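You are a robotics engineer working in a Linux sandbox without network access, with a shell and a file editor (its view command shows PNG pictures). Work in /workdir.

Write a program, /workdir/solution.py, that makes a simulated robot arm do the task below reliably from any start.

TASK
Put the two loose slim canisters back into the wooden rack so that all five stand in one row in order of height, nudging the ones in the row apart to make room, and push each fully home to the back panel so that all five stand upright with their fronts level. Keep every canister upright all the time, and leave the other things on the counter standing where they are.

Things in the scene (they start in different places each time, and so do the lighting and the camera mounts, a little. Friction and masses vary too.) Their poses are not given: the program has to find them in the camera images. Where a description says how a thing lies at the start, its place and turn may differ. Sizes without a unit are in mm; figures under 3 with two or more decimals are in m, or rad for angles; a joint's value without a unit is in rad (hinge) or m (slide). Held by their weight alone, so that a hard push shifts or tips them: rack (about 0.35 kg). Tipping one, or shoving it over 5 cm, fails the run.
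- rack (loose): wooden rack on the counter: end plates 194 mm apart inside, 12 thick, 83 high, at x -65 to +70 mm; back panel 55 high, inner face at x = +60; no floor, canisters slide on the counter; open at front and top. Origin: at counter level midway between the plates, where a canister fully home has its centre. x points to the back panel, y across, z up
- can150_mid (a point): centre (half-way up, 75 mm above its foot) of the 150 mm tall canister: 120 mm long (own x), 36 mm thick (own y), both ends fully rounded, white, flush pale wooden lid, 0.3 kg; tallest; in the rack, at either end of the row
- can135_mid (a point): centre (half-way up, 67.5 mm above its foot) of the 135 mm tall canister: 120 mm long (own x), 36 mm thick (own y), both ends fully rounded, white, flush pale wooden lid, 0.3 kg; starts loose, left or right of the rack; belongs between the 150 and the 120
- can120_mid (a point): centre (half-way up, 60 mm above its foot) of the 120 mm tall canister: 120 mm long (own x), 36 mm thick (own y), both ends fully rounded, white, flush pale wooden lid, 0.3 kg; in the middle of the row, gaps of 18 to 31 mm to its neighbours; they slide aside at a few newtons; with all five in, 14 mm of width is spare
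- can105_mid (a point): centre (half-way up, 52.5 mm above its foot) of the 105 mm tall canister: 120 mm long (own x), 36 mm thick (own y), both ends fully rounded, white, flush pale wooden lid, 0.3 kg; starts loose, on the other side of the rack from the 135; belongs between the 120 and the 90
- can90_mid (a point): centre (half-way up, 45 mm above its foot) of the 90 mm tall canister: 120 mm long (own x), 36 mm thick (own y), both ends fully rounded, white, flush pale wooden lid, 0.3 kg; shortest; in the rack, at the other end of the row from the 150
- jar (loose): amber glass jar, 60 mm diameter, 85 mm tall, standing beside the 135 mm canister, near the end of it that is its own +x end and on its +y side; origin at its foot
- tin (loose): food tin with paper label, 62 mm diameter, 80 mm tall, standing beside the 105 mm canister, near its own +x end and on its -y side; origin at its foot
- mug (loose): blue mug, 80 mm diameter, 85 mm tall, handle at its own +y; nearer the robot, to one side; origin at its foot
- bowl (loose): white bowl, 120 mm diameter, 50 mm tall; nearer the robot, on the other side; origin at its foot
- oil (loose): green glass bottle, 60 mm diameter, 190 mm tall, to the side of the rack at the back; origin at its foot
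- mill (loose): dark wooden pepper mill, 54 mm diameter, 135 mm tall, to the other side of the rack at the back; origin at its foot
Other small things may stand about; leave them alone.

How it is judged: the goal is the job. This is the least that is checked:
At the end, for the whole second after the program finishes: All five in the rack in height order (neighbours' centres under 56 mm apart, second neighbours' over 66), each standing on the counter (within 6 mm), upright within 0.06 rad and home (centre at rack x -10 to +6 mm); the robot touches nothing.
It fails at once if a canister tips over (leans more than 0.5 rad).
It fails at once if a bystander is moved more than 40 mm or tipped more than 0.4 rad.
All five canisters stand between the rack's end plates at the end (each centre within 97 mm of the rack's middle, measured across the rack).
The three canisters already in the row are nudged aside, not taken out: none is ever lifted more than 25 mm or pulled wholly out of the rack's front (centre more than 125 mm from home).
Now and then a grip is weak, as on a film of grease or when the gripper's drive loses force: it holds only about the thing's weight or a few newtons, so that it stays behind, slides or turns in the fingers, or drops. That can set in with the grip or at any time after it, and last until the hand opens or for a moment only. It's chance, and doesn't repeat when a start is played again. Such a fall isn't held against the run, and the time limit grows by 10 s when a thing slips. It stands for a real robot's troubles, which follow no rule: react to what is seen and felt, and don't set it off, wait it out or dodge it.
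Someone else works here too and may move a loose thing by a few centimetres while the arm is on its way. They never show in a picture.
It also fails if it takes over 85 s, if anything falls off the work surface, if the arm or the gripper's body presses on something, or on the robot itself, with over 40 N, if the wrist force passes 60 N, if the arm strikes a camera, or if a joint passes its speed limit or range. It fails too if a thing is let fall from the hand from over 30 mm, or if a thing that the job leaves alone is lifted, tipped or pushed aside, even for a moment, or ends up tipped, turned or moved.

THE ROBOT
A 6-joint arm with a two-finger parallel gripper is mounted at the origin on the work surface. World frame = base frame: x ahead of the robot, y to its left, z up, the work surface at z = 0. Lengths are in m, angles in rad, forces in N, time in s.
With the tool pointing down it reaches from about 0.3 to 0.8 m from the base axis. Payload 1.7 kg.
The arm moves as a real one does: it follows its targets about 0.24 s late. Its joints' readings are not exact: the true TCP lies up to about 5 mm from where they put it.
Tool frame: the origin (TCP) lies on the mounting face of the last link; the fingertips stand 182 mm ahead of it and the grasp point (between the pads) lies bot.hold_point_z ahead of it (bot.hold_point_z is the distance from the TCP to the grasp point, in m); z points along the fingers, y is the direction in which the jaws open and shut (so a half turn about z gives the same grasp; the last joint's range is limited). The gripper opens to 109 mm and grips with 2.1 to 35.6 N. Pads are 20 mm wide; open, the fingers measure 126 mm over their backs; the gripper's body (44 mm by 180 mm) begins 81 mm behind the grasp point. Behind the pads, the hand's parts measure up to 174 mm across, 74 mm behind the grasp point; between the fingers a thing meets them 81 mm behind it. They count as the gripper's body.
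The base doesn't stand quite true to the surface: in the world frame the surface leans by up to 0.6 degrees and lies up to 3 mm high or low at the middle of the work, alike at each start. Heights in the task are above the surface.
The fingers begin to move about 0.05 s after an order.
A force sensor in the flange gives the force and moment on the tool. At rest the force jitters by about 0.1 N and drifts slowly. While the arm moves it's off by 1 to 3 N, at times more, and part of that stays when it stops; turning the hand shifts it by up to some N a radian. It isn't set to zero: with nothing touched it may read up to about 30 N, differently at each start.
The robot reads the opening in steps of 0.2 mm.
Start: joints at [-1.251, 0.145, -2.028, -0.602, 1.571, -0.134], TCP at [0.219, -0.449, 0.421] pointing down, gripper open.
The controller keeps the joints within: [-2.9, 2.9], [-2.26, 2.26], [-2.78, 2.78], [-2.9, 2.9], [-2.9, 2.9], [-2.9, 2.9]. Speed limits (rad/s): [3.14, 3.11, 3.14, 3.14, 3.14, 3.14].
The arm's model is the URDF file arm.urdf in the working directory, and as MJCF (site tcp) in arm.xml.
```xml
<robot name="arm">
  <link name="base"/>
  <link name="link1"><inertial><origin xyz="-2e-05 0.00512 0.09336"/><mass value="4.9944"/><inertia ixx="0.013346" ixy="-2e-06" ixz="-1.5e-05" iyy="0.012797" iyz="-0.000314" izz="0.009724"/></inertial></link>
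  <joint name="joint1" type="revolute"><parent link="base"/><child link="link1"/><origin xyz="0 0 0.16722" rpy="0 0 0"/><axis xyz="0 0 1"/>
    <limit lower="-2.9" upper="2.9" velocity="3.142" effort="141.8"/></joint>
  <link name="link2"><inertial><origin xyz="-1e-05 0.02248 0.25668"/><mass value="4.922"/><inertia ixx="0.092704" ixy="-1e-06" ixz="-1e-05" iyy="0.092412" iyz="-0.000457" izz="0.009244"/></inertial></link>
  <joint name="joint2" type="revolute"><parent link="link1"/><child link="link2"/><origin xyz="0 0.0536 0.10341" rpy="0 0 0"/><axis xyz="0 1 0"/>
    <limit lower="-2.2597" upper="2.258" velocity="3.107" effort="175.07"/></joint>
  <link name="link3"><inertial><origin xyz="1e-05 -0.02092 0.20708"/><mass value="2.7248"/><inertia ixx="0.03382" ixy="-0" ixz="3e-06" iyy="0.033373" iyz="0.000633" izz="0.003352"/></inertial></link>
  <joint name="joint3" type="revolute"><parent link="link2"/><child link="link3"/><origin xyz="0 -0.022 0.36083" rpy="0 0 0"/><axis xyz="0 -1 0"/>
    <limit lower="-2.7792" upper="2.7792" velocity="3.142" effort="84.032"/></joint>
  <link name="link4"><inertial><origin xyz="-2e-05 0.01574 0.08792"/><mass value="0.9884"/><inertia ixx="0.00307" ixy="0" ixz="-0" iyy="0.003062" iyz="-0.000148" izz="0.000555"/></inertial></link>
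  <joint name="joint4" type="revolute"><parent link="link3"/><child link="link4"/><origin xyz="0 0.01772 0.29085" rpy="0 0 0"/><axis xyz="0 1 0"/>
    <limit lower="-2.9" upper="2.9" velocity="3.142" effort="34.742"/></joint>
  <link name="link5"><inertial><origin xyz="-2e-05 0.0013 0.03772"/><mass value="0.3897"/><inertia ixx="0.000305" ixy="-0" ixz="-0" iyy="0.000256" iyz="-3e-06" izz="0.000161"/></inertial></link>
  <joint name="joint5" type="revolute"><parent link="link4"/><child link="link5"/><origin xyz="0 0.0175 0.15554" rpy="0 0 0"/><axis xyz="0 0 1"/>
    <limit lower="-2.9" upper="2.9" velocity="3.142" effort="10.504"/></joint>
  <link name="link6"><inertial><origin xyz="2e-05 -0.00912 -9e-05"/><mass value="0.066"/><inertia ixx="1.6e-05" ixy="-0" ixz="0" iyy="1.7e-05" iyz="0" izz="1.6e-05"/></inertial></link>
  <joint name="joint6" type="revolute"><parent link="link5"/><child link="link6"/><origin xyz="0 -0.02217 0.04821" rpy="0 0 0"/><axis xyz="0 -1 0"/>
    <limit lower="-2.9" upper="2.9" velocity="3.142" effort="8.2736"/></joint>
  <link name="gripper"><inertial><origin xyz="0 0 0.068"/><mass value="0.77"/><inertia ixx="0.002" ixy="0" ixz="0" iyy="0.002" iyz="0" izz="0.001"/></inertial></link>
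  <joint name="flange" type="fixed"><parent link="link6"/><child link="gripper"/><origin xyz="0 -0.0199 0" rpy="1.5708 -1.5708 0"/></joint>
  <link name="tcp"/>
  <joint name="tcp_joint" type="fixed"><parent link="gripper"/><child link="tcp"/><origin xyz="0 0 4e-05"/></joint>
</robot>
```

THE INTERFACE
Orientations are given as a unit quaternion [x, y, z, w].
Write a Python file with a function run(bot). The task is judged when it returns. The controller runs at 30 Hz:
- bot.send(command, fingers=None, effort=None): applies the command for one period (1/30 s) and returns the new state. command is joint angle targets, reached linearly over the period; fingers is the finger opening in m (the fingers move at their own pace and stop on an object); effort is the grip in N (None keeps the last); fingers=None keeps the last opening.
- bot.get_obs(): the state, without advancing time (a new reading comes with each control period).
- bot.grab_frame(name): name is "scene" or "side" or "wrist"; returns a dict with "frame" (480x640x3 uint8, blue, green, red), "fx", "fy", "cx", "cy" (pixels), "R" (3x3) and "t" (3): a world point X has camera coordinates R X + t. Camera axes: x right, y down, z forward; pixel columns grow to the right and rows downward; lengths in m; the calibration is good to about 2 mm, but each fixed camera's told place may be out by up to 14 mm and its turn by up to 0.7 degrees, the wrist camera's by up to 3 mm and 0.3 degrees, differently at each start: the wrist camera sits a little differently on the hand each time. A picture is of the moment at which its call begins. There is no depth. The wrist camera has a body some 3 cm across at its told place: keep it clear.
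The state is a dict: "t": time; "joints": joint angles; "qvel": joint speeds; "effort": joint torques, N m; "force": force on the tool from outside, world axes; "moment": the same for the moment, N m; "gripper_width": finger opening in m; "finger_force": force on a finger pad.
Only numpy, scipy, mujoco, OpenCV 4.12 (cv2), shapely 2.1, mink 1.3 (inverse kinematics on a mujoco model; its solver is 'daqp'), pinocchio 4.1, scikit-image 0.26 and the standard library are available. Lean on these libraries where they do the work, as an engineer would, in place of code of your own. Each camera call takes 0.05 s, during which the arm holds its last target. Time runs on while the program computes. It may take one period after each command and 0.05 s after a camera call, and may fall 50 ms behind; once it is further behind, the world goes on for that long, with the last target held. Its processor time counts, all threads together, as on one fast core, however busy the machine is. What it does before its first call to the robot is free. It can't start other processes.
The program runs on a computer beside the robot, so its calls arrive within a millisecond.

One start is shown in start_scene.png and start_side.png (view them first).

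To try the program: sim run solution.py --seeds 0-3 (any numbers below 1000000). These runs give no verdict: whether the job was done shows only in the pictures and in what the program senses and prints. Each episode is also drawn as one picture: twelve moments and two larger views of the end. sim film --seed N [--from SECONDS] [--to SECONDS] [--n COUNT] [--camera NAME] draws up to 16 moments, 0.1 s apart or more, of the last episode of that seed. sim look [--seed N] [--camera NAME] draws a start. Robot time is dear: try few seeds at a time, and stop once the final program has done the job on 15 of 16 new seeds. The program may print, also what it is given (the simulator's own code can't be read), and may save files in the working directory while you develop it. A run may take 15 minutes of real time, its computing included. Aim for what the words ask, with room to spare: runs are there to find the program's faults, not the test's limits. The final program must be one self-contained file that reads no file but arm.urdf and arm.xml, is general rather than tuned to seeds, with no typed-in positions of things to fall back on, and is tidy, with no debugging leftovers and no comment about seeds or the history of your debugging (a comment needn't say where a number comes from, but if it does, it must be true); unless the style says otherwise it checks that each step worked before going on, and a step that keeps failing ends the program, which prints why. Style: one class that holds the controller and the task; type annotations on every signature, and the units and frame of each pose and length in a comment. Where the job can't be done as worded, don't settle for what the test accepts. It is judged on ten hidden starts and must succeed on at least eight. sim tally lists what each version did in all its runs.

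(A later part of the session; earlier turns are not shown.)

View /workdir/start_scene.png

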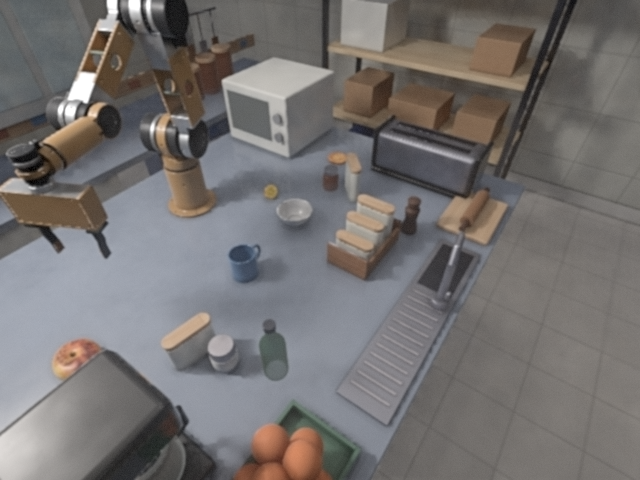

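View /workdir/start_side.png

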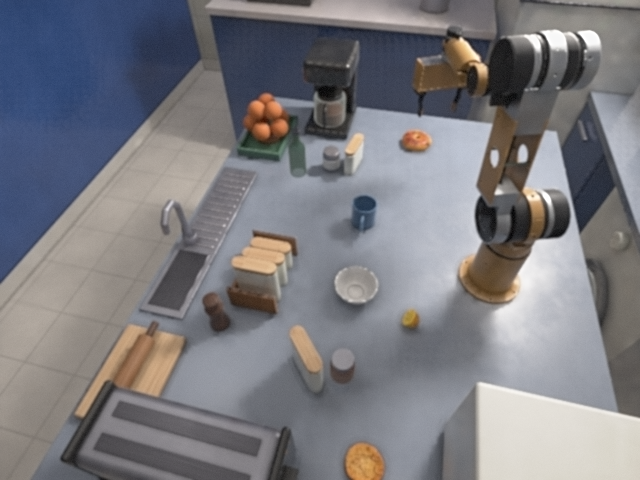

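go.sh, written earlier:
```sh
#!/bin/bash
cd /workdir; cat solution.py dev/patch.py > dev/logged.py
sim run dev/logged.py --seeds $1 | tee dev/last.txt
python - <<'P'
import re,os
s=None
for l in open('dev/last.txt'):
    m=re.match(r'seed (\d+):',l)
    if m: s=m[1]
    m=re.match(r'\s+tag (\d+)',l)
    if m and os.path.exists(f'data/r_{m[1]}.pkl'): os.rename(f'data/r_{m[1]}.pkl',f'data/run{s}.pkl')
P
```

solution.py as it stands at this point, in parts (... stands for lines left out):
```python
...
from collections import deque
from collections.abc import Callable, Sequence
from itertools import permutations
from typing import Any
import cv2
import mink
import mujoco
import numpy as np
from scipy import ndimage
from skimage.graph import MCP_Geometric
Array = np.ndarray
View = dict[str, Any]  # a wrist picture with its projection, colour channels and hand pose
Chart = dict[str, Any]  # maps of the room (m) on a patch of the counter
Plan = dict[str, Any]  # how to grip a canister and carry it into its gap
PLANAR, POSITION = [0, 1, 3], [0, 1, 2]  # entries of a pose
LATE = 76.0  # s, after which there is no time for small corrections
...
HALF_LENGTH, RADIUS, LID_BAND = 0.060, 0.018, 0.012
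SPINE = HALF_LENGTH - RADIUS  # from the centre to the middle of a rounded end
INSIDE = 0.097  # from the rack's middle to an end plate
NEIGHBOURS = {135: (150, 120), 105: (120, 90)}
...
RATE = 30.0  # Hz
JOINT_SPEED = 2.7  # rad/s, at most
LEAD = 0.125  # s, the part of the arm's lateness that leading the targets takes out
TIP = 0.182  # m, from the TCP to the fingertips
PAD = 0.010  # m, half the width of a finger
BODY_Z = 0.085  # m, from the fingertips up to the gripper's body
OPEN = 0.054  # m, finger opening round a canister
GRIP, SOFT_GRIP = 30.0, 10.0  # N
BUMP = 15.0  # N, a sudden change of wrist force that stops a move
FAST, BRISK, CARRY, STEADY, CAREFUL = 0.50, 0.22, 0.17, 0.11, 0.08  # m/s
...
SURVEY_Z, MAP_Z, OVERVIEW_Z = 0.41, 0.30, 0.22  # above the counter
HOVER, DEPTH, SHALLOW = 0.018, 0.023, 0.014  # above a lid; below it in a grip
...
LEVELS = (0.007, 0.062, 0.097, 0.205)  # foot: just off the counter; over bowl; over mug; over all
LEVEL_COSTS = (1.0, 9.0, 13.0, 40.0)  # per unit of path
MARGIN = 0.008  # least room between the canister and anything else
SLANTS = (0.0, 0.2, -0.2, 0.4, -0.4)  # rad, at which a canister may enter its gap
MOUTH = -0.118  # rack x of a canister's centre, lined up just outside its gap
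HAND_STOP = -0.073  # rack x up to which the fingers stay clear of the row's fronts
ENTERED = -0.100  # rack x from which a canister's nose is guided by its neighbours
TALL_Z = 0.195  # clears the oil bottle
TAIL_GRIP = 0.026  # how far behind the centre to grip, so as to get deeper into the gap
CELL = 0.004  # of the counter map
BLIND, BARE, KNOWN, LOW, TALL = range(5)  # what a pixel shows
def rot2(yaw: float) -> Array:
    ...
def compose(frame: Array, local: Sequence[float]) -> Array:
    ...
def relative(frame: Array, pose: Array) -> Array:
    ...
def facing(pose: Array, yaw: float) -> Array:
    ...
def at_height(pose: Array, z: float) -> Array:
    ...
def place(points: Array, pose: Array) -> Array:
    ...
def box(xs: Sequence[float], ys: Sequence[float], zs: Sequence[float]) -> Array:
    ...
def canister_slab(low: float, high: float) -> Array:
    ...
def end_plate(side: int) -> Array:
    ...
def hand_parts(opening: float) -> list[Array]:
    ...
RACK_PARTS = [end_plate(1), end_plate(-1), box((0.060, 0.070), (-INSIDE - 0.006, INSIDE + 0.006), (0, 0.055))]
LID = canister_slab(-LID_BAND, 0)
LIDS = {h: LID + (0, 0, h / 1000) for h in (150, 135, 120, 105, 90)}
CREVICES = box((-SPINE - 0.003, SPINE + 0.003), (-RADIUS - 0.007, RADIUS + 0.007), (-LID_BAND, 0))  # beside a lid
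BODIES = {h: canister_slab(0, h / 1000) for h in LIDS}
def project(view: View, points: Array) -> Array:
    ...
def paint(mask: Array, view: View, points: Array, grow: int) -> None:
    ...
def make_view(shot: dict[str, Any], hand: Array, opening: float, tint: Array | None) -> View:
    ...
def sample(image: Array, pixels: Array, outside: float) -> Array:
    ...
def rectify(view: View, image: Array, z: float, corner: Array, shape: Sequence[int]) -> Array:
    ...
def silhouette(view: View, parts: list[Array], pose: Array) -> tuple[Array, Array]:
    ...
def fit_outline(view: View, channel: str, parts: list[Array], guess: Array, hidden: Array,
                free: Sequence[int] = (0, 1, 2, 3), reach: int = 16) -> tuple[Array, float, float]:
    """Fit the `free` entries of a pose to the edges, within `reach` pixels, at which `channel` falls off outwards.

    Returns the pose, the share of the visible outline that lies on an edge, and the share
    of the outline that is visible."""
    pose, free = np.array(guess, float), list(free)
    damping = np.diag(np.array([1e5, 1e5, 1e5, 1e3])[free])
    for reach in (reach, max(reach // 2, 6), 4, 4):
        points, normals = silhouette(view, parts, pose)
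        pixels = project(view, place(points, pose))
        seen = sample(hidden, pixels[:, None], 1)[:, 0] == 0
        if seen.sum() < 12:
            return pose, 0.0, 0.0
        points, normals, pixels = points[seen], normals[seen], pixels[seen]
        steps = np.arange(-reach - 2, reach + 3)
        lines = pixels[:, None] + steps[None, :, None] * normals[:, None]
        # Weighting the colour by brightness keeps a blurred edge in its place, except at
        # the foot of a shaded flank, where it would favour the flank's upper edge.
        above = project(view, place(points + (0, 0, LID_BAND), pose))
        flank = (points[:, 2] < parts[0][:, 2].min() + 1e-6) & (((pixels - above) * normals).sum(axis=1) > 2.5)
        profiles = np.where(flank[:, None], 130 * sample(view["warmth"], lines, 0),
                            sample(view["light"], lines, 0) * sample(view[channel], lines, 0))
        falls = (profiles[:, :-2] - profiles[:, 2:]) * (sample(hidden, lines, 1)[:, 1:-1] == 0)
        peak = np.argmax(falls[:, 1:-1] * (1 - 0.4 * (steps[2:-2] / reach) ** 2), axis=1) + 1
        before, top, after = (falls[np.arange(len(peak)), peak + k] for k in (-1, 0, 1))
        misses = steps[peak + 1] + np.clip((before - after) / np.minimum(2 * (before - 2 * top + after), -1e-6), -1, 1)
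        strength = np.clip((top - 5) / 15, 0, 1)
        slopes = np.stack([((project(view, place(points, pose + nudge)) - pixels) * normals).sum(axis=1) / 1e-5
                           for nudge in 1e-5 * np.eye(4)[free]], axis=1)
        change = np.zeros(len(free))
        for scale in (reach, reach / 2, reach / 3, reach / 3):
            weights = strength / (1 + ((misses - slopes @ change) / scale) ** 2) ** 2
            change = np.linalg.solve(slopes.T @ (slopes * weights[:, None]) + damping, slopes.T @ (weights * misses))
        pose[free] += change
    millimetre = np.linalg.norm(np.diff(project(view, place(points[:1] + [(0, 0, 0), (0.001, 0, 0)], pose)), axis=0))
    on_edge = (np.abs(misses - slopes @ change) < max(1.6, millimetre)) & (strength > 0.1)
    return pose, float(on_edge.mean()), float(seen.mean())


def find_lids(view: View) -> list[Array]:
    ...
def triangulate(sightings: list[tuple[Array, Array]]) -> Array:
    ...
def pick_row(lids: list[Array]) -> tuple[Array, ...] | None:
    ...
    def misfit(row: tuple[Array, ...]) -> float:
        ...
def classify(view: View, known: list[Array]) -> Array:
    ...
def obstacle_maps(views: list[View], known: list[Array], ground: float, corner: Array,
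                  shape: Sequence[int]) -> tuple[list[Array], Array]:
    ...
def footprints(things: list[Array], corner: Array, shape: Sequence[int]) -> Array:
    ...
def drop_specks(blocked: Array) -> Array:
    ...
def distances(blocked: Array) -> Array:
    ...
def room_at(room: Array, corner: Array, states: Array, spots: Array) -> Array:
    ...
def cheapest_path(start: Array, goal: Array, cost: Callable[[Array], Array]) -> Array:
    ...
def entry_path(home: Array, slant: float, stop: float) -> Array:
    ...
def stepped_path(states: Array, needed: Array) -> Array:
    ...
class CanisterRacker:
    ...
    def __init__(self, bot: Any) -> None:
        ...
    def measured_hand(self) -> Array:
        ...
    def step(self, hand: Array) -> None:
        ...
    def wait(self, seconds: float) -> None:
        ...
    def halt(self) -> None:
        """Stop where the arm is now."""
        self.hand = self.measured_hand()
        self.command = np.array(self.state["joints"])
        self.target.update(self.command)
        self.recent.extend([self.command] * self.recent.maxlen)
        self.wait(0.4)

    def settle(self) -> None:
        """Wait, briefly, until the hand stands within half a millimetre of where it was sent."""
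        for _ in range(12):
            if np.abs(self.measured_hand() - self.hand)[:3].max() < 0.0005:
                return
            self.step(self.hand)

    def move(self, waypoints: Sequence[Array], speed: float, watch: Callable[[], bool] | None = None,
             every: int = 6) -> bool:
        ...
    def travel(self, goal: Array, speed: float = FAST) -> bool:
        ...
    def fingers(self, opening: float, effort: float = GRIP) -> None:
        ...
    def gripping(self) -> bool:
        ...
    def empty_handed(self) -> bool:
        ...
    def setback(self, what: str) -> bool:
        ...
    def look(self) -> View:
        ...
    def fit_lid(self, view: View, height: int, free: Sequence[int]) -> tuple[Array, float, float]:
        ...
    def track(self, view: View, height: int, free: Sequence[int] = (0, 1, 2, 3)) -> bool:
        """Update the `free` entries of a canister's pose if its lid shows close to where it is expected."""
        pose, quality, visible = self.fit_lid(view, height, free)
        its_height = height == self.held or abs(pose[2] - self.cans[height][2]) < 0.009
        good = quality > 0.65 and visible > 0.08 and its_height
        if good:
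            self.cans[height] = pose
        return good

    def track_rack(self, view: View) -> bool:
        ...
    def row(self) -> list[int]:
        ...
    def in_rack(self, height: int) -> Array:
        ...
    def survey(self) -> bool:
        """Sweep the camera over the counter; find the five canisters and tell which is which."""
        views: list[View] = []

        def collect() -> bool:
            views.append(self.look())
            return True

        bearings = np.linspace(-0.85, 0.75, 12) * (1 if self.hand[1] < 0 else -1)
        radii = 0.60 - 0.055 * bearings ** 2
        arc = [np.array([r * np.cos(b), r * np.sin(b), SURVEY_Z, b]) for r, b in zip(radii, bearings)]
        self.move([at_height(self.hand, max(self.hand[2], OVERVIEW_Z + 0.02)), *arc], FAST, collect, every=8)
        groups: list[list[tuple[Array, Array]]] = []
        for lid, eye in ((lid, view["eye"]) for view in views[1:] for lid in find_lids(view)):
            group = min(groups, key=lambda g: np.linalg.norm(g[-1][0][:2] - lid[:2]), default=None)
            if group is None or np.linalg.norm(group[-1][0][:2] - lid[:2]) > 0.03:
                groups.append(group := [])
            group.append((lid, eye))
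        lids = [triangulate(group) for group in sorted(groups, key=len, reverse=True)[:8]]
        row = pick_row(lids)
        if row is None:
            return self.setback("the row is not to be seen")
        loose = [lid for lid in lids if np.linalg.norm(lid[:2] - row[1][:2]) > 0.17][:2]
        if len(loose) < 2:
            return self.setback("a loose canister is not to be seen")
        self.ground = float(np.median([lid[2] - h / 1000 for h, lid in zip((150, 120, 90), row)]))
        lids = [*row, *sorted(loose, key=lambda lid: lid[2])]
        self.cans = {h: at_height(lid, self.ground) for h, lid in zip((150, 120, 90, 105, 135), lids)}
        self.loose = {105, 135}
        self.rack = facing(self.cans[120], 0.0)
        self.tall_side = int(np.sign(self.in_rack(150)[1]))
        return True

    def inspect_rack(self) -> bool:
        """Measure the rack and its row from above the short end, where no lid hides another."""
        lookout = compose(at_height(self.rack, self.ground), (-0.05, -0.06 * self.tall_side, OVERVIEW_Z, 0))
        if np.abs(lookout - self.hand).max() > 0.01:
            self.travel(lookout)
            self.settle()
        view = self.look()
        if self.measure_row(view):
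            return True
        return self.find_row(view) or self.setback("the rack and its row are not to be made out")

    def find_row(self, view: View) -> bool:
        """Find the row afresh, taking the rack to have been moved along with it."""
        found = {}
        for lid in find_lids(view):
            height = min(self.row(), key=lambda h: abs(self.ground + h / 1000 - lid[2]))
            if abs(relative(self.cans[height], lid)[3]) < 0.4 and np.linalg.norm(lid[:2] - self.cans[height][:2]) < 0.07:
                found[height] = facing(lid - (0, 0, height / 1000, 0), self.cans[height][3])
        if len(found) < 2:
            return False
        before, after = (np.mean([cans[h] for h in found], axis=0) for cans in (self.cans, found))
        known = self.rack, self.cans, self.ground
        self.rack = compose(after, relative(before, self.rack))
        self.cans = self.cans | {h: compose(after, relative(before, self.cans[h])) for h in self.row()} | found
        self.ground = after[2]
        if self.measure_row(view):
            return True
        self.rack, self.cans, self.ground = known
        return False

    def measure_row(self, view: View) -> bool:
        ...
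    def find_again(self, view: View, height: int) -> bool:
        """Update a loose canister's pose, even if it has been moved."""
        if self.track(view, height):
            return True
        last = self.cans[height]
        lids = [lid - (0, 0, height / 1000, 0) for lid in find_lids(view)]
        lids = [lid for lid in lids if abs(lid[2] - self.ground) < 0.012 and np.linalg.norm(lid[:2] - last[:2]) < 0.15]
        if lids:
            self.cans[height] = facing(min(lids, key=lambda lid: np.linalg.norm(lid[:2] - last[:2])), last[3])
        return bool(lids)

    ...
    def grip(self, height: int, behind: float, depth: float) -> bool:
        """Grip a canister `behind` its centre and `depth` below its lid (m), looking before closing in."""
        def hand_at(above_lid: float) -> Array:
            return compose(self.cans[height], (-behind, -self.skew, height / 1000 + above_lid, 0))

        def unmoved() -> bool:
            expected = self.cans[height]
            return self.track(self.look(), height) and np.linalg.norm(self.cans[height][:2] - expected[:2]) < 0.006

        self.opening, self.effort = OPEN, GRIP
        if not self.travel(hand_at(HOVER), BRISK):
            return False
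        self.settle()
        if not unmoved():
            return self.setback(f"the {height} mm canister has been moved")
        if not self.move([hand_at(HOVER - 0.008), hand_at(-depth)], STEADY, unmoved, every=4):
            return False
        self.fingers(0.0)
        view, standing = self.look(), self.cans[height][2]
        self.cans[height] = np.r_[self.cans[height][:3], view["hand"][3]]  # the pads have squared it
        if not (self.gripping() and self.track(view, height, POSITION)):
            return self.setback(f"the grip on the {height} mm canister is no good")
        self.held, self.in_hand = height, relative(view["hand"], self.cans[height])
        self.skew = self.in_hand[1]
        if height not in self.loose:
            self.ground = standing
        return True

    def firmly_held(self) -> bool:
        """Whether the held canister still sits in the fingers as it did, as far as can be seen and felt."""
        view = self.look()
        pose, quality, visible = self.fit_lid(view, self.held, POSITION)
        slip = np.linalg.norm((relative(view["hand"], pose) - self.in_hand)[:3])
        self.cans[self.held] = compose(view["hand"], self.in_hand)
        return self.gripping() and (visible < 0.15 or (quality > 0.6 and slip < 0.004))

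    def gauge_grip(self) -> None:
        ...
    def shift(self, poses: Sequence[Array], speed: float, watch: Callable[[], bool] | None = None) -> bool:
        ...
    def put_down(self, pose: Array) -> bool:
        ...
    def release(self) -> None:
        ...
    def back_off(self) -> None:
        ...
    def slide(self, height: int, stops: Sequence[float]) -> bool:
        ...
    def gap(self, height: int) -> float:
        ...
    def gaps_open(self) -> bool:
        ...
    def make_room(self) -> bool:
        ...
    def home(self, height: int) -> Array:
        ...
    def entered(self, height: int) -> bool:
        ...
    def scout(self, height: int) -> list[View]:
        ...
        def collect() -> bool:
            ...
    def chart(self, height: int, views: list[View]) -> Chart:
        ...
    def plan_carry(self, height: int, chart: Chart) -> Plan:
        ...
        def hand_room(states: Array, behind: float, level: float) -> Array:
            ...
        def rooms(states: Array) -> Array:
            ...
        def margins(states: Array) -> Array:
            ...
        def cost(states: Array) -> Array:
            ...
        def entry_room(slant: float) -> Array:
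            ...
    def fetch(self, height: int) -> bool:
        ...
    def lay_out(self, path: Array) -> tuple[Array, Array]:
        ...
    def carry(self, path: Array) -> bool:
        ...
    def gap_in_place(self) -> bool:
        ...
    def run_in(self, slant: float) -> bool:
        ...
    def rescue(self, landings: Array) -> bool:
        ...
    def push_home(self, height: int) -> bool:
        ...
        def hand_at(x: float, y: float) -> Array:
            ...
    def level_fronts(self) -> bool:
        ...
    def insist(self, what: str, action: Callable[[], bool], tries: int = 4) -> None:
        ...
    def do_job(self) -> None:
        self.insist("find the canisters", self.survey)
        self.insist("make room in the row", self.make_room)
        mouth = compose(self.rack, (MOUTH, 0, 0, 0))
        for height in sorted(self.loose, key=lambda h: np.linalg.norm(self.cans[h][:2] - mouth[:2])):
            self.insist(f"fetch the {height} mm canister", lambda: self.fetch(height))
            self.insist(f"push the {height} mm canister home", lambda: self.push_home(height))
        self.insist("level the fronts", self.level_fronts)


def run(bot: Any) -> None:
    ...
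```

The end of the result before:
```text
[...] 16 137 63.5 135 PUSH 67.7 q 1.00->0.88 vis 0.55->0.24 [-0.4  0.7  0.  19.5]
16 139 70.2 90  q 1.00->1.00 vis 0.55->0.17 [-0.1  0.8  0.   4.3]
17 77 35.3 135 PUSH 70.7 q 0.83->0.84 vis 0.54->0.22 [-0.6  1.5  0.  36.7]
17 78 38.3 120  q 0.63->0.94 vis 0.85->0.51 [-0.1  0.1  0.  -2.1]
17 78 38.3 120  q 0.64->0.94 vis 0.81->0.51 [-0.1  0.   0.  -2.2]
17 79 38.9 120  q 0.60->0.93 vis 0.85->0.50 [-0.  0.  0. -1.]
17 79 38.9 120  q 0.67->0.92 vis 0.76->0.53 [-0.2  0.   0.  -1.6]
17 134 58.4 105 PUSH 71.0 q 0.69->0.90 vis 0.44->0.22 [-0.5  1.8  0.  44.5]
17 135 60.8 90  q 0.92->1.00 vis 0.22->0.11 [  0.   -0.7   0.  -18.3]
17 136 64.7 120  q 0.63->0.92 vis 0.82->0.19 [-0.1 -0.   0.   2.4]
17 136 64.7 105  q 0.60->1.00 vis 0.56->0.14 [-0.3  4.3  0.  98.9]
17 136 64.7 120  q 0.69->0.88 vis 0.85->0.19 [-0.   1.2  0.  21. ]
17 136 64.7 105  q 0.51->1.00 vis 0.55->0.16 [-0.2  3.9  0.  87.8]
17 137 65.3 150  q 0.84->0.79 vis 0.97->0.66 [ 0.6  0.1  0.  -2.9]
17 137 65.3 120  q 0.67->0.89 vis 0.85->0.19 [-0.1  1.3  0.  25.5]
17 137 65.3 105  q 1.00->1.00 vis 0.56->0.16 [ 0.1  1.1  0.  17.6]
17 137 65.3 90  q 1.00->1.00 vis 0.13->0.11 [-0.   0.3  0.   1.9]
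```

```bash
cd /workdir && cat > /tmp/e7.py <<'EOF'
exec(open('dev/ed.py').read())
rep("if seen.sum() < 12:","if seen.sum() < 8:")
rep("visible > 0.08 and its_height","visible > 0.05 and its_height")
rep("""        self.tall_side = int(np.sign(self.in_rack(150)[1]))
        return True
""","""        self.tall_side = int(np.sign(self.in_rack(150)[1]))
        view = self.look_at_rack()
        return self.find_row(view) or self.measure_row(view) or self.setback("the row is not where it seemed")
""")
between("    def inspect_rack","    def find_row",'''    def look_at_rack(self) -> View:
        """A picture from above the short end of the row, where no lid hides another."""
        lookout = compose(at_height(self.rack, self.ground), (-0.05, -0.06 * self.tall_side, OVERVIEW_Z, 0))
        if np.abs(lookout - self.hand).max() > 0.02:
            self.travel(lookout)
            self.settle()
        return self.look()

    def inspect_rack(self) -> bool:
        """Measure the rack and its row."""
        view = self.look_at_rack()
        return self.measure_row(view) or self.find_row(view) or self.setback("the rack and its row are not to be made out")

''')
between("        last = self.cans[height]\n","        if lids:",'''        last, others = self.cans[height], [pose for h, pose in self.cans.items() if h != height]
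        lids = [lid - (0, 0, height / 1000, 0) for lid in find_lids(view)]
        lids = [lid for lid in lids if abs(lid[2] - self.ground) < 0.014 and np.linalg.norm(lid[:2] - last[:2]) < 0.15
                and min(np.linalg.norm(lid[:2] - other[:2]) for other in others) > RADIUS]
''')
rep("""            view = self.look()
            if not self.track(view, height, PLANAR):
                return self.setback(f"the {height} mm canister does not go in")
            self.push_reach = relative(view["hand"], self.cans[height])[0]
            _, y, _, yaw = self.in_rack(height)
            y += SPINE * yaw
""","""            view = self.look()
            view["blind"][3:-3, 3:-3] = 0  # from here the lid is in front of the fingers
            if not self.track(view, height, PLANAR):
                return self.setback(f"the {height} mm canister does not go in")
            self.push_reach = relative(view["hand"], self.cans[height])[0]
""")
rep("""lambda: self.push_home(height))
""","""
                        lambda: self.push_home(height) or (self.inspect_rack() and self.push_home(height)), tries=2)
""")
rep('''canister home", \n''','''canister home",\n''')
save()
EOF
python /tmp/e7.py; dev/go.sh 8,18,19,20,21,22 | grep -v "drawn\|done: \(find\|push\)\|printed\|tag"
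```

```text
seed 8: ran (59.66 s, 1.68 s of it while the program computed)
  peaks (forces smoothed over 0.04 s; joint_speed as a share of its limit): {'wrist_N': 7.67, 'joint_speed': 0.5}
      5.7 rack [566.2  11.5   4.4 115.8] 150:(-3.2 -62.1 -0) 120:(-3.2 -1.1 -7) 90:(-0.9 58.8 1) skew 0.0 reach 70.0
      17.6 rack [566.1  11.    3.2 111.8] 150:(0.4 -78.8 4) 120:(0.2 0.0 0) 90:(-2.4 78.0 -4) skew 1.1 reach 70.0
    17.6 s: done: make room in the row
      17.6 rack [566.1  11.    3.2 111.8] 150:(0.4 -78.7 5) 120:(0.2 0.0 0) 90:(-2.3 78.0 -7) skew 1.1 reach 70.0
      20.1 plan 0.08s 135 n 47 levels [0.007, 0.062, 0.097] raised 6 0.0 0.026 0.023
    31.4 s: done: fetch the 135 mm canister
      40.9 plan 0.08s 105 n 46 levels [0.007] raised 0 0.0 0.026 0.023
    51.3 s: done: fetch the 105 mm canister
      57.1 rack [566.   11.1   3.2 110.2] 150:(0.6 -78.9 5) 135:(-0.2 -41.1 -26) 120:(0.3 0.1 -3) 105:(-0.0 38.2 -29) 90:(-2.5 77.7 -12) skew 1.1 reach 67.8
    57.1 s: done: level the fronts
    end 57.1
seed 18: ran (27.46 s, 1.38 s of it while the program computed)
  peaks (forces smoothed over 0.04 s; joint_speed as a share of its limit): {'wrist_N': 41.45, 'joint_speed': 0.4}
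      9.8 rack [ 702.    45.8    2.6 2947.3] 150:(6.0 -59.9 -0) 120:(7.5 4.0 -2) 90:(6.3 60.5 -11) skew 0.0 reach 70.0
    12.8 s: the grip has weakened
      15.1 rack [ 702.    45.5    4.  2947.5] 150:(6.0 -60.5 -1) 120:(7.7 3.6 -2) 90:(5.3 60.5 -12) skew -0.2 reach 70.0
    22.4 s: the hand bumped into something
    24.4 s: the rack and its row are not to be made out
      24.4 rack [ 702.    45.5    4.  2947.5] 150:(1.8 34.6 -98) 120:(7.7 3.6 -2) 90:(5.3 60.5 -12) skew -0.2 reach 70.0
    25.0 s: the rack and its row are not to be made out
      25.0 rack [ 702.    45.5    4.  2947.5] 150:(1.9 34.8 -91) 120:(7.7 3.6 -2) 90:(5.3 60.5 -12) skew -0.2 reach 70.0
    Stopped: could not make room in the row in 4 tries
    end 25.5
seed 19: ran (19.87 s, 0.88 s of it while the program computed)
  peaks (forces smoothed over 0.04 s; joint_speed as a share of its limit): {'wrist_N': 38.78, 'joint_speed': 0.4}
    9.8 s: the rack and its row are not to be made out
      9.8 rack [ 695.9  -36.8    2.3 2936.3] 150:(7.0 -59.5 -1) 120:(7.1 -0.4 -3) 90:(7.3 58.4 0) skew 0.0 reach 70.0
    10.3 s: the rack and its row are not to be made out
      10.3 rack [ 695.9  -36.8    2.3 2936.3] 150:(7.0 -59.5 -1) 120:(7.2 -0.4 -3) 90:(7.3 58.4 0) skew 0.0 reach 70.0
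      10.9 rack [ 696.2  -38.6    3.7 2931.7] 150:(7.9 -61.5 2) 120:(7.7 -2.5 2) 90:(6.4 58.3 25) skew 0.0 reach 70.0
    13.2 s: the hand bumped into something
      15.2 rack [ 698.3  -38.2    3.7 2921.9] 150:(6.6 -61.9 -6) 120:(9.7 -1.6 11) 90:(8.5 61.5 5) skew 0.0 reach 70.0
    17.5 s: the hand bumped into something
    Stopped: could not make room in the row in 4 tries
    end 18.3
seed 20: ran (53.98 s, 1.72 s of it while the program computed)
  peaks (forces smoothed over 0.04 s; joint_speed as a share of its limit): {'wrist_N': 3.69, 'joint_speed': 0.4}
      5.7 rack [580.7  -1.8   4.2   1.6] 150:(-2.5 -63.5 5) 120:(-1.2 -1.5 -5) 90:(-2.3 56.7 1) skew 0.0 reach 70.0
      17.6 rack [580.7  -1.3   3.5   0.3] 150:(-1.7 -77.2 6) 120:(0.2 -0.4 -2) 90:(-1.6 77.9 -12) skew 0.0 reach 70.0
    17.6 s: done: make room in the row
      17.6 rack [580.6  -1.3   3.5   0.2] 150:(-1.6 -77.2 6) 120:(0.3 -0.5 -1) 90:(-1.6 78.1 -9) skew 0.0 reach 70.0
      19.9 plan 0.07s 135 n 16 levels [0.007] raised 0 0.0 0.026 0.023
    27.8 s: done: fetch the 135 mm canister
      36.7 plan 0.08s 105 n 23 levels [0.007] raised 0 0.0 0.026 0.023
    45.5 s: done: fetch the 105 mm canister
      51.4 rack [580.8  -1.3   3.5   0.2] 150:(-1.7 -77.3 4) 135:(-0.0 -39.3 -33) 120:(0.1 -0.4 -7) 105:(0.0 39.1 -3) 90:(-1.7 77.9 -10) skew 0.2 reach 68.7
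    51.4 s: done: level the fronts
    end 51.4
seed 21: ran (26.89 s, 0.82 s of it while the program computed)
  peaks (forces smoothed over 0.04 s; joint_speed as a share of its limit): {'wrist_N': 43.41, 'joint_speed': 0.44}
      9.3 rack [ 632.2   89.3    3.9 2943.3] 150:(5.4 62.0 13) 120:(6.2 -1.7 7) 90:(7.5 -63.3 10) skew 0.0 reach 70.0
    11.6 s: the canister is not where it should be
      13.6 rack [ 635.6   88.     3.9 2964.5] 150:(8.7 60.0 -14) 120:(9.6 -2.5 -14) 90:(9.7 -64.1 -10) skew 0.0 reach 70.0
    15.9 s: the hand bumped into something
      17.9 rack [ 638.    87.6    3.9 2976.9] 150:(8.8 58.0 -36) 120:(11.9 -2.5 -26) 90:(11.4 -64.2 -23) skew 0.0 reach 70.0
    20.1 s: the canister is not where it should be
      22.1 rack [ 639.1   87.5    3.9 2981.9] 150:(9.1 57.1 -56) 120:(13.0 -2.5 -32) 90:(12.2 -64.2 -29) skew 0.0 reach 70.0
    24.5 s: the hand bumped into something
    Stopped: could not make room in the row in 4 tries
    end 25.3
seed 22: ran (61.13 s, 2.48 s of it while the program computed)
  peaks (forces smoothed over 0.04 s; joint_speed as a share of its limit): {'wrist_N': 5.72, 'joint_speed': 0.58}
      6.4 rack [677.5 -55.4   2.9  63.1] 150:(-1.5 63.2 -3) 120:(-3.0 1.2 -2) 90:(-2.4 -60.4 -3) skew 0.0 reach 70.0
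      18.4 rack [677.7 -56.1   3.4  64.4] 150:(-0.6 77.2 -1) 120:(0.5 -0.5 2) 90:(-2.6 -77.8 -3) skew -0.1 reach 70.0
    18.4 s: done: make room in the row
      18.5 rack [677.7 -56.1   3.4  64.1] 150:(-0.6 77.2 -1) 120:(0.4 -0.5 2) 90:(-2.6 -77.8 -2) skew -0.1 reach 70.0
      21.1 plan 0.07s 135 n 29 levels [0.007] raised 0 0.0 0.026 0.023
    29.6 s: done: fetch the 135 mm canister
      38.8 plan 0.22s 105 n 39 levels [0.007] raised 0 0.0 0.026 0.023
    48.4 s: done: fetch the 105 mm canister
      58.0 rack [677.8 -56.1   3.4  63.7] 150:(-0.7 77.2 -0) 135:(-0.0 37.8 -41) 120:(0.5 -0.7 -1) 105:(0.3 -39.5 -18) 90:(0.1 -77.6 1) skew -0.1 reach 68.0
    58.0 s: done: level the fronts
    end 58.0
6 run
```

```bash
cd /workdir && cat > /tmp/e8.py <<'EOF'
exec(open('dev/ed.py').read())
rep("""        self.cans = {h: at_height(lid, self.ground) for h, lid in zip((150, 120, 90, 105, 135), lids)}
        self.loose = {105, 135}
        self.rack = facing(self.cans[120], 0.0)
""","""        self.cans = {h: facing(at_height(lid, self.ground), 0.0) for h, lid in zip((150, 120, 90, 105, 135), lids)}
        self.loose, self.rack = {105, 135}, self.cans[120]
""")
rep("""        before, after = (np.mean([cans[h] for h in found], axis=0) for cans in (self.cans, found))
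""","""        before, after = (np.mean([facing(cans[h], self.rack[3]) for h in found], axis=0) for cans in (self.cans, found))
""")
rep("found[height] = facing(lid - (0, 0, height / 1000, 0), self.cans[height][3])","found[height] = lid - (0, 0, height / 1000, 0)")
between("    def settle(","    def move(",'''    def settle(self) -> bool:
        """Wait, briefly, for the hand to stand within half a millimetre of where it was sent; tell if it is near."""
        for _ in range(12):
            if np.abs(self.measured_hand() - self.hand)[:3].max() < 0.0005:
                break
            self.step(self.hand)
        miss = np.abs(relative(self.hand, self.measured_hand()))
        return (miss[:3].max() < 0.004 and miss[3] < 0.03) or self.setback("the hand has not got there")

''')
rep("""        if not self.travel(hand_at(HOVER), BRISK):
            return False
        self.settle()
""","""        if not (self.travel(hand_at(HOVER), BRISK) and self.settle()):
            return False
""")
save()
EOF
python /tmp/e8.py; python - <<'EOF'
import pickle,numpy as np
np.set_printoptions(precision=2,suppress=True,linewidth=160)
for s in [8,9,10,11,12,13,14,15,16,17,20,22]:
    g=np.array(pickle.load(open(f'/workdir/data/run{s}.pkl','rb'))['log']); print(s,g[:,5:11].min(0),g[:,5:11].max(0),'rmax %.3f'%np.hypot(g[:,1],g[:,2]).max())
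EOF
dev/go.sh 18,19,21,23,24 | grep -v "drawn\|done: \(find\|push\)\|printed\|tag"
```

```text
8 [-1.25 -0.51 -2.78 -1.42  1.57 -0.63] [ 0.64  0.7  -1.24  0.05  1.57  1.29] rmax 0.619
9 [-1.25 -0.32 -2.48 -1.34  1.57 -1.51] [ 0.63  0.76 -1.42 -0.14  1.57  0.49] rmax 0.671
10 [-1.25 -0.06 -2.19 -1.14  1.57 -1.62] [ 0.63  0.83 -1.36 -0.14  1.57  1.85] rmax 0.704
11 [-1.25 -0.41 -2.78 -1.6   1.57 -1.33] [ 0.64  0.74 -1.24  0.05  1.57  2.04] rmax 0.633
12 [-1.25 -0.09 -2.3  -1.2   1.57 -0.13] [ 0.66  0.86 -1.23 -0.14  1.57  1.8 ] rmax 0.731
13 [-1.25 -0.21 -2.28 -1.17  1.57 -1.64] [ 0.78  0.8  -1.33 -0.14  1.57  1.33] rmax 0.674
14 [-1.25 -0.3  -2.45 -1.32  1.57 -2.05] [ 0.64  0.67 -1.24  0.05  1.57  0.31] rmax 0.611
15 [-1.25 -0.37 -2.46 -1.32  1.57 -2.03] [ 0.64  0.67 -1.24  0.05  1.57  0.2 ] rmax 0.614
16 [-1.25 -0.39 -2.78 -1.56  1.57 -1.24] [ 0.64  0.78 -1.24  0.05  1.57 -0.06] rmax 0.653
17 [-1.25 -0.26 -2.41 -1.22  1.57 -1.69] [ 0.64  0.79 -1.24  0.05  1.57  0.98] rmax 0.658
20 [-1.25 -0.34 -2.51 -1.36  1.57 -0.88] [ 0.64  0.63 -1.24  0.05  1.57  0.45] rmax 0.596
22 [-1.25 -0.11 -2.21 -1.17  1.57 -0.4 ] [ 0.64  0.8  -1.24  0.05  1.57  1.6 ] rmax 0.684
seed 18: ran (66.23 s, 2.52 s of it while the program computed)
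  peaks (forces smoothed over 0.04 s; joint_speed as a share of its limit): {'wrist_N': 4.79, 'joint_speed': 0.4}
      5.9 rack [ 692.2   44.7    2.6 -193.8] 150:(-0.8 62.7 -1) 120:(-2.5 -0.3 0) 90:(-1.3 -56.4 -0) skew 0.0 reach 70.0
      18.2 rack [ 692.    43.1    4.  -191.4] 150:(0.2 78.5 -11) 120:(0.3 0.3 -6) 90:(-0.7 -78.0 2) skew -0.2 reach 70.0
    18.2 s: done: make room in the row
      18.2 rack [ 692.    43.1    4.  -191.4] 150:(0.2 78.5 -11) 120:(0.2 0.4 -7) 90:(-0.6 -78.0 1) skew -0.2 reach 70.0
      20.8 plan 0.08s 105 n 39 levels [0.007] raised 0 0.0 0.026 0.023
    30.6 s: done: fetch the 105 mm canister
      39.8 plan 0.10s 135 n 44 levels [0.007] raised 0 0.0 0.026 0.023
    47.9 s: the canister is not where it should be
    50.0 s: the 135 mm canister had to be put down
      MOVED 135 [-9.  2. -2. -5.]
      50.0 plan 0.04s 135 n 4 levels [0.007] raised 0 0.0 0.026 0.023
    55.9 s: done: fetch the 135 mm canister
      62.7 rack [ 692.8   43.     4.  -193.5] 150:(-0.8 78.4 -9) 135:(0.4 40.0 41) 120:(-0.5 0.9 9) 105:(-0.1 -38.7 25) 90:(-1.2 -77.7 8) skew -0.0 reach 66.6
    62.7 s: done: level the fronts
    end 62.7
seed 19: ran (64.74 s, 2.11 s of it while the program computed)
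  peaks (forces smoothed over 0.04 s; joint_speed as a share of its limit): {'wrist_N': 4.22, 'joint_speed': 0.42}
      6.7 rack [ 690.9  -35.7    2.4 -205. ] 150:(-2.5 63.1 3) 120:(-2.7 4.1 1) 90:(-2.5 -58.4 0) skew 0.0 reach 70.0
      19.1 rack [ 691.4  -37.1    3.5 -205.5] 150:(0.1 77.9 -2) 120:(0.9 0.4 3) 90:(-2.4 -77.9 1) skew 1.6 reach 70.0
    19.1 s: done: make room in the row
      19.2 rack [ 691.4  -37.1    3.5 -205.6] 150:(0.1 77.9 -3) 120:(0.8 0.4 2) 90:(-2.4 -77.9 1) skew 1.6 reach 70.0
      MOVED 105 [ -6.  -2.  -5. -10.]
      22.6 plan 0.20s 105 n 44 levels [0.007] raised 0 0.0 0.026 0.023
    32.9 s: done: fetch the 105 mm canister
      42.1 plan 0.10s 135 n 43 levels [0.007] raised 0 0.0 0.026 0.023
    51.6 s: done: fetch the 135 mm canister
      62.3 rack [ 691.7  -37.1    3.5 -206.8] 150:(-0.3 77.6 1) 135:(0.7 39.6 35) 120:(0.6 0.9 19) 105:(0.5 -39.7 2) 90:(0.1 -77.5 9) skew 1.7 reach 68.7
    62.3 s: done: level the fronts
    end 62.3
seed 21: ran (64.87 s, 1.9 s of it while the program computed)
  peaks (forces smoothed over 0.04 s; joint_speed as a share of its limit): {'wrist_N': 4.8, 'joint_speed': 0.4}
      5.8 rack [ 627.8   90.5    3.9 -188.2] 150:(-1.0 -62.3 -1) 120:(-1.0 0.1 -4) 90:(-1.7 62.5 1) skew 0.0 reach 70.0
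      17.9 rack [ 628.    90.     5.2 -185.7] 150:(-0.9 -76.5 -7) 120:(0.6 0.7 -10) 90:(-1.9 78.1 -5) skew 0.1 reach 70.0
    17.9 s: done: make room in the row
      17.9 rack [ 628.    90.     5.2 -185. ] 150:(-0.9 -76.5 -7) 120:(0.5 0.8 -9) 90:(-1.8 78.2 -7) skew 0.1 reach 70.0
      20.7 plan 0.06s 135 n 37 levels [0.007] raised 0 0.0 0.026 0.023
    30.9 s: done: fetch the 135 mm canister
      40.5 plan 0.18s 105 n 65 levels [0.007] raised 0 0.4 0.026 0.023
    52.6 s: done: fetch the 105 mm canister
      62.2 rack [ 627.9   90.     5.2 -184.9] 150:(-0.9 -76.4 -9) 135:(-0.2 -37.1 28) 120:(0.5 1.6 3) 105:(0.6 39.6 21) 90:(0.4 77.2 -2) skew 0.3 reach 70.6
    62.2 s: done: level the fronts
    end 62.2
seed 23: ran (63.49 s, 2.04 s of it while the program computed)
  peaks (forces smoothed over 0.04 s; joint_speed as a share of its limit): {'wrist_N': 5.58, 'joint_speed': 0.4}
      6.2 rack [ 627.6  -46.2    5.4 -178.1] 150:(-1.1 63.1 -4) 120:(-1.3 1.1 -3) 90:(-3.5 -59.4 -5) skew 0.0 reach 70.0
      18.7 rack [ 627.2  -47.8    6.3 -174.5] 150:(0.8 77.1 -11) 120:(0.5 -0.1 1) 90:(-4.0 -77.9 1) skew -0.1 reach 70.0
    18.7 s: done: make room in the row
      18.7 rack [ 627.2  -47.8    6.3 -174.5] 150:(0.7 77.1 -11) 120:(0.4 -0.1 1) 90:(-4.0 -77.9 -1) skew -0.1 reach 70.0
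      21.7 plan 0.07s 135 n 34 levels [0.007] raised 0 0.0 0.026 0.023
    31.1 s: done: fetch the 135 mm canister
      40.6 plan 0.19s 105 n 49 levels [0.007] raised 0 0.0 0.026 0.023
    51.1 s: done: fetch the 105 mm canister
      60.7 rack [ 627.3  -47.8    6.3 -175.7] 150:(0.4 77.0 -7) 135:(0.1 37.9 19) 120:(0.4 0.5 9) 105:(-0.1 -39.6 -14) 90:(-0.4 -78.1 -8) skew -0.1 reach 68.0
    60.7 s: done: level the fronts
    end 60.7
seed 24: ran (65.11 s, 1.51 s of it while the program computed)
  peaks (forces smoothed over 0.04 s; joint_speed as a share of its limit): {'wrist_N': 4.59, 'joint_speed': 0.42}
      5.6 rack [599.3  24.3   2.2  -4.6] 150:(-0.8 -63.9 0) 120:(-1.1 0.7 -7) 90:(-1.8 59.8 0) skew 0.0 reach 70.0
      17.6 rack [599.5  24.3   3.8  -5.4] 150:(-0.1 -76.8 3) 120:(1.5 0.3 -3) 90:(-1.1 78.1 0) skew 2.6 reach 70.0
    17.6 s: done: make room in the row
      17.6 rack [599.5  24.3   3.8  -5.1] 150:(-0.1 -76.8 2) 120:(1.4 0.3 -4) 90:(-1.1 78.3 -1) skew 2.6 reach 70.0
      20.7 plan 0.10s 135 n 51 levels [0.007] raised 0 0.0 0.026 0.023
    32.5 s: done: fetch the 135 mm canister
      41.9 plan 0.23s 105 n 47 levels [0.007] raised 0 0.2 0.026 0.023
    53.1 s: done: fetch the 105 mm canister
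      62.7 rack [599.5  24.4   3.8  -5.3] 150:(-0.0 -76.7 4) 135:(0.1 -37.8 -11) 120:(1.5 0.8 -1) 105:(0.6 40.1 3) 90:(0.0 77.9 1) skew 2.7 reach 72.2
    62.7 s: done: level the fronts
    end 62.7
5 run
```

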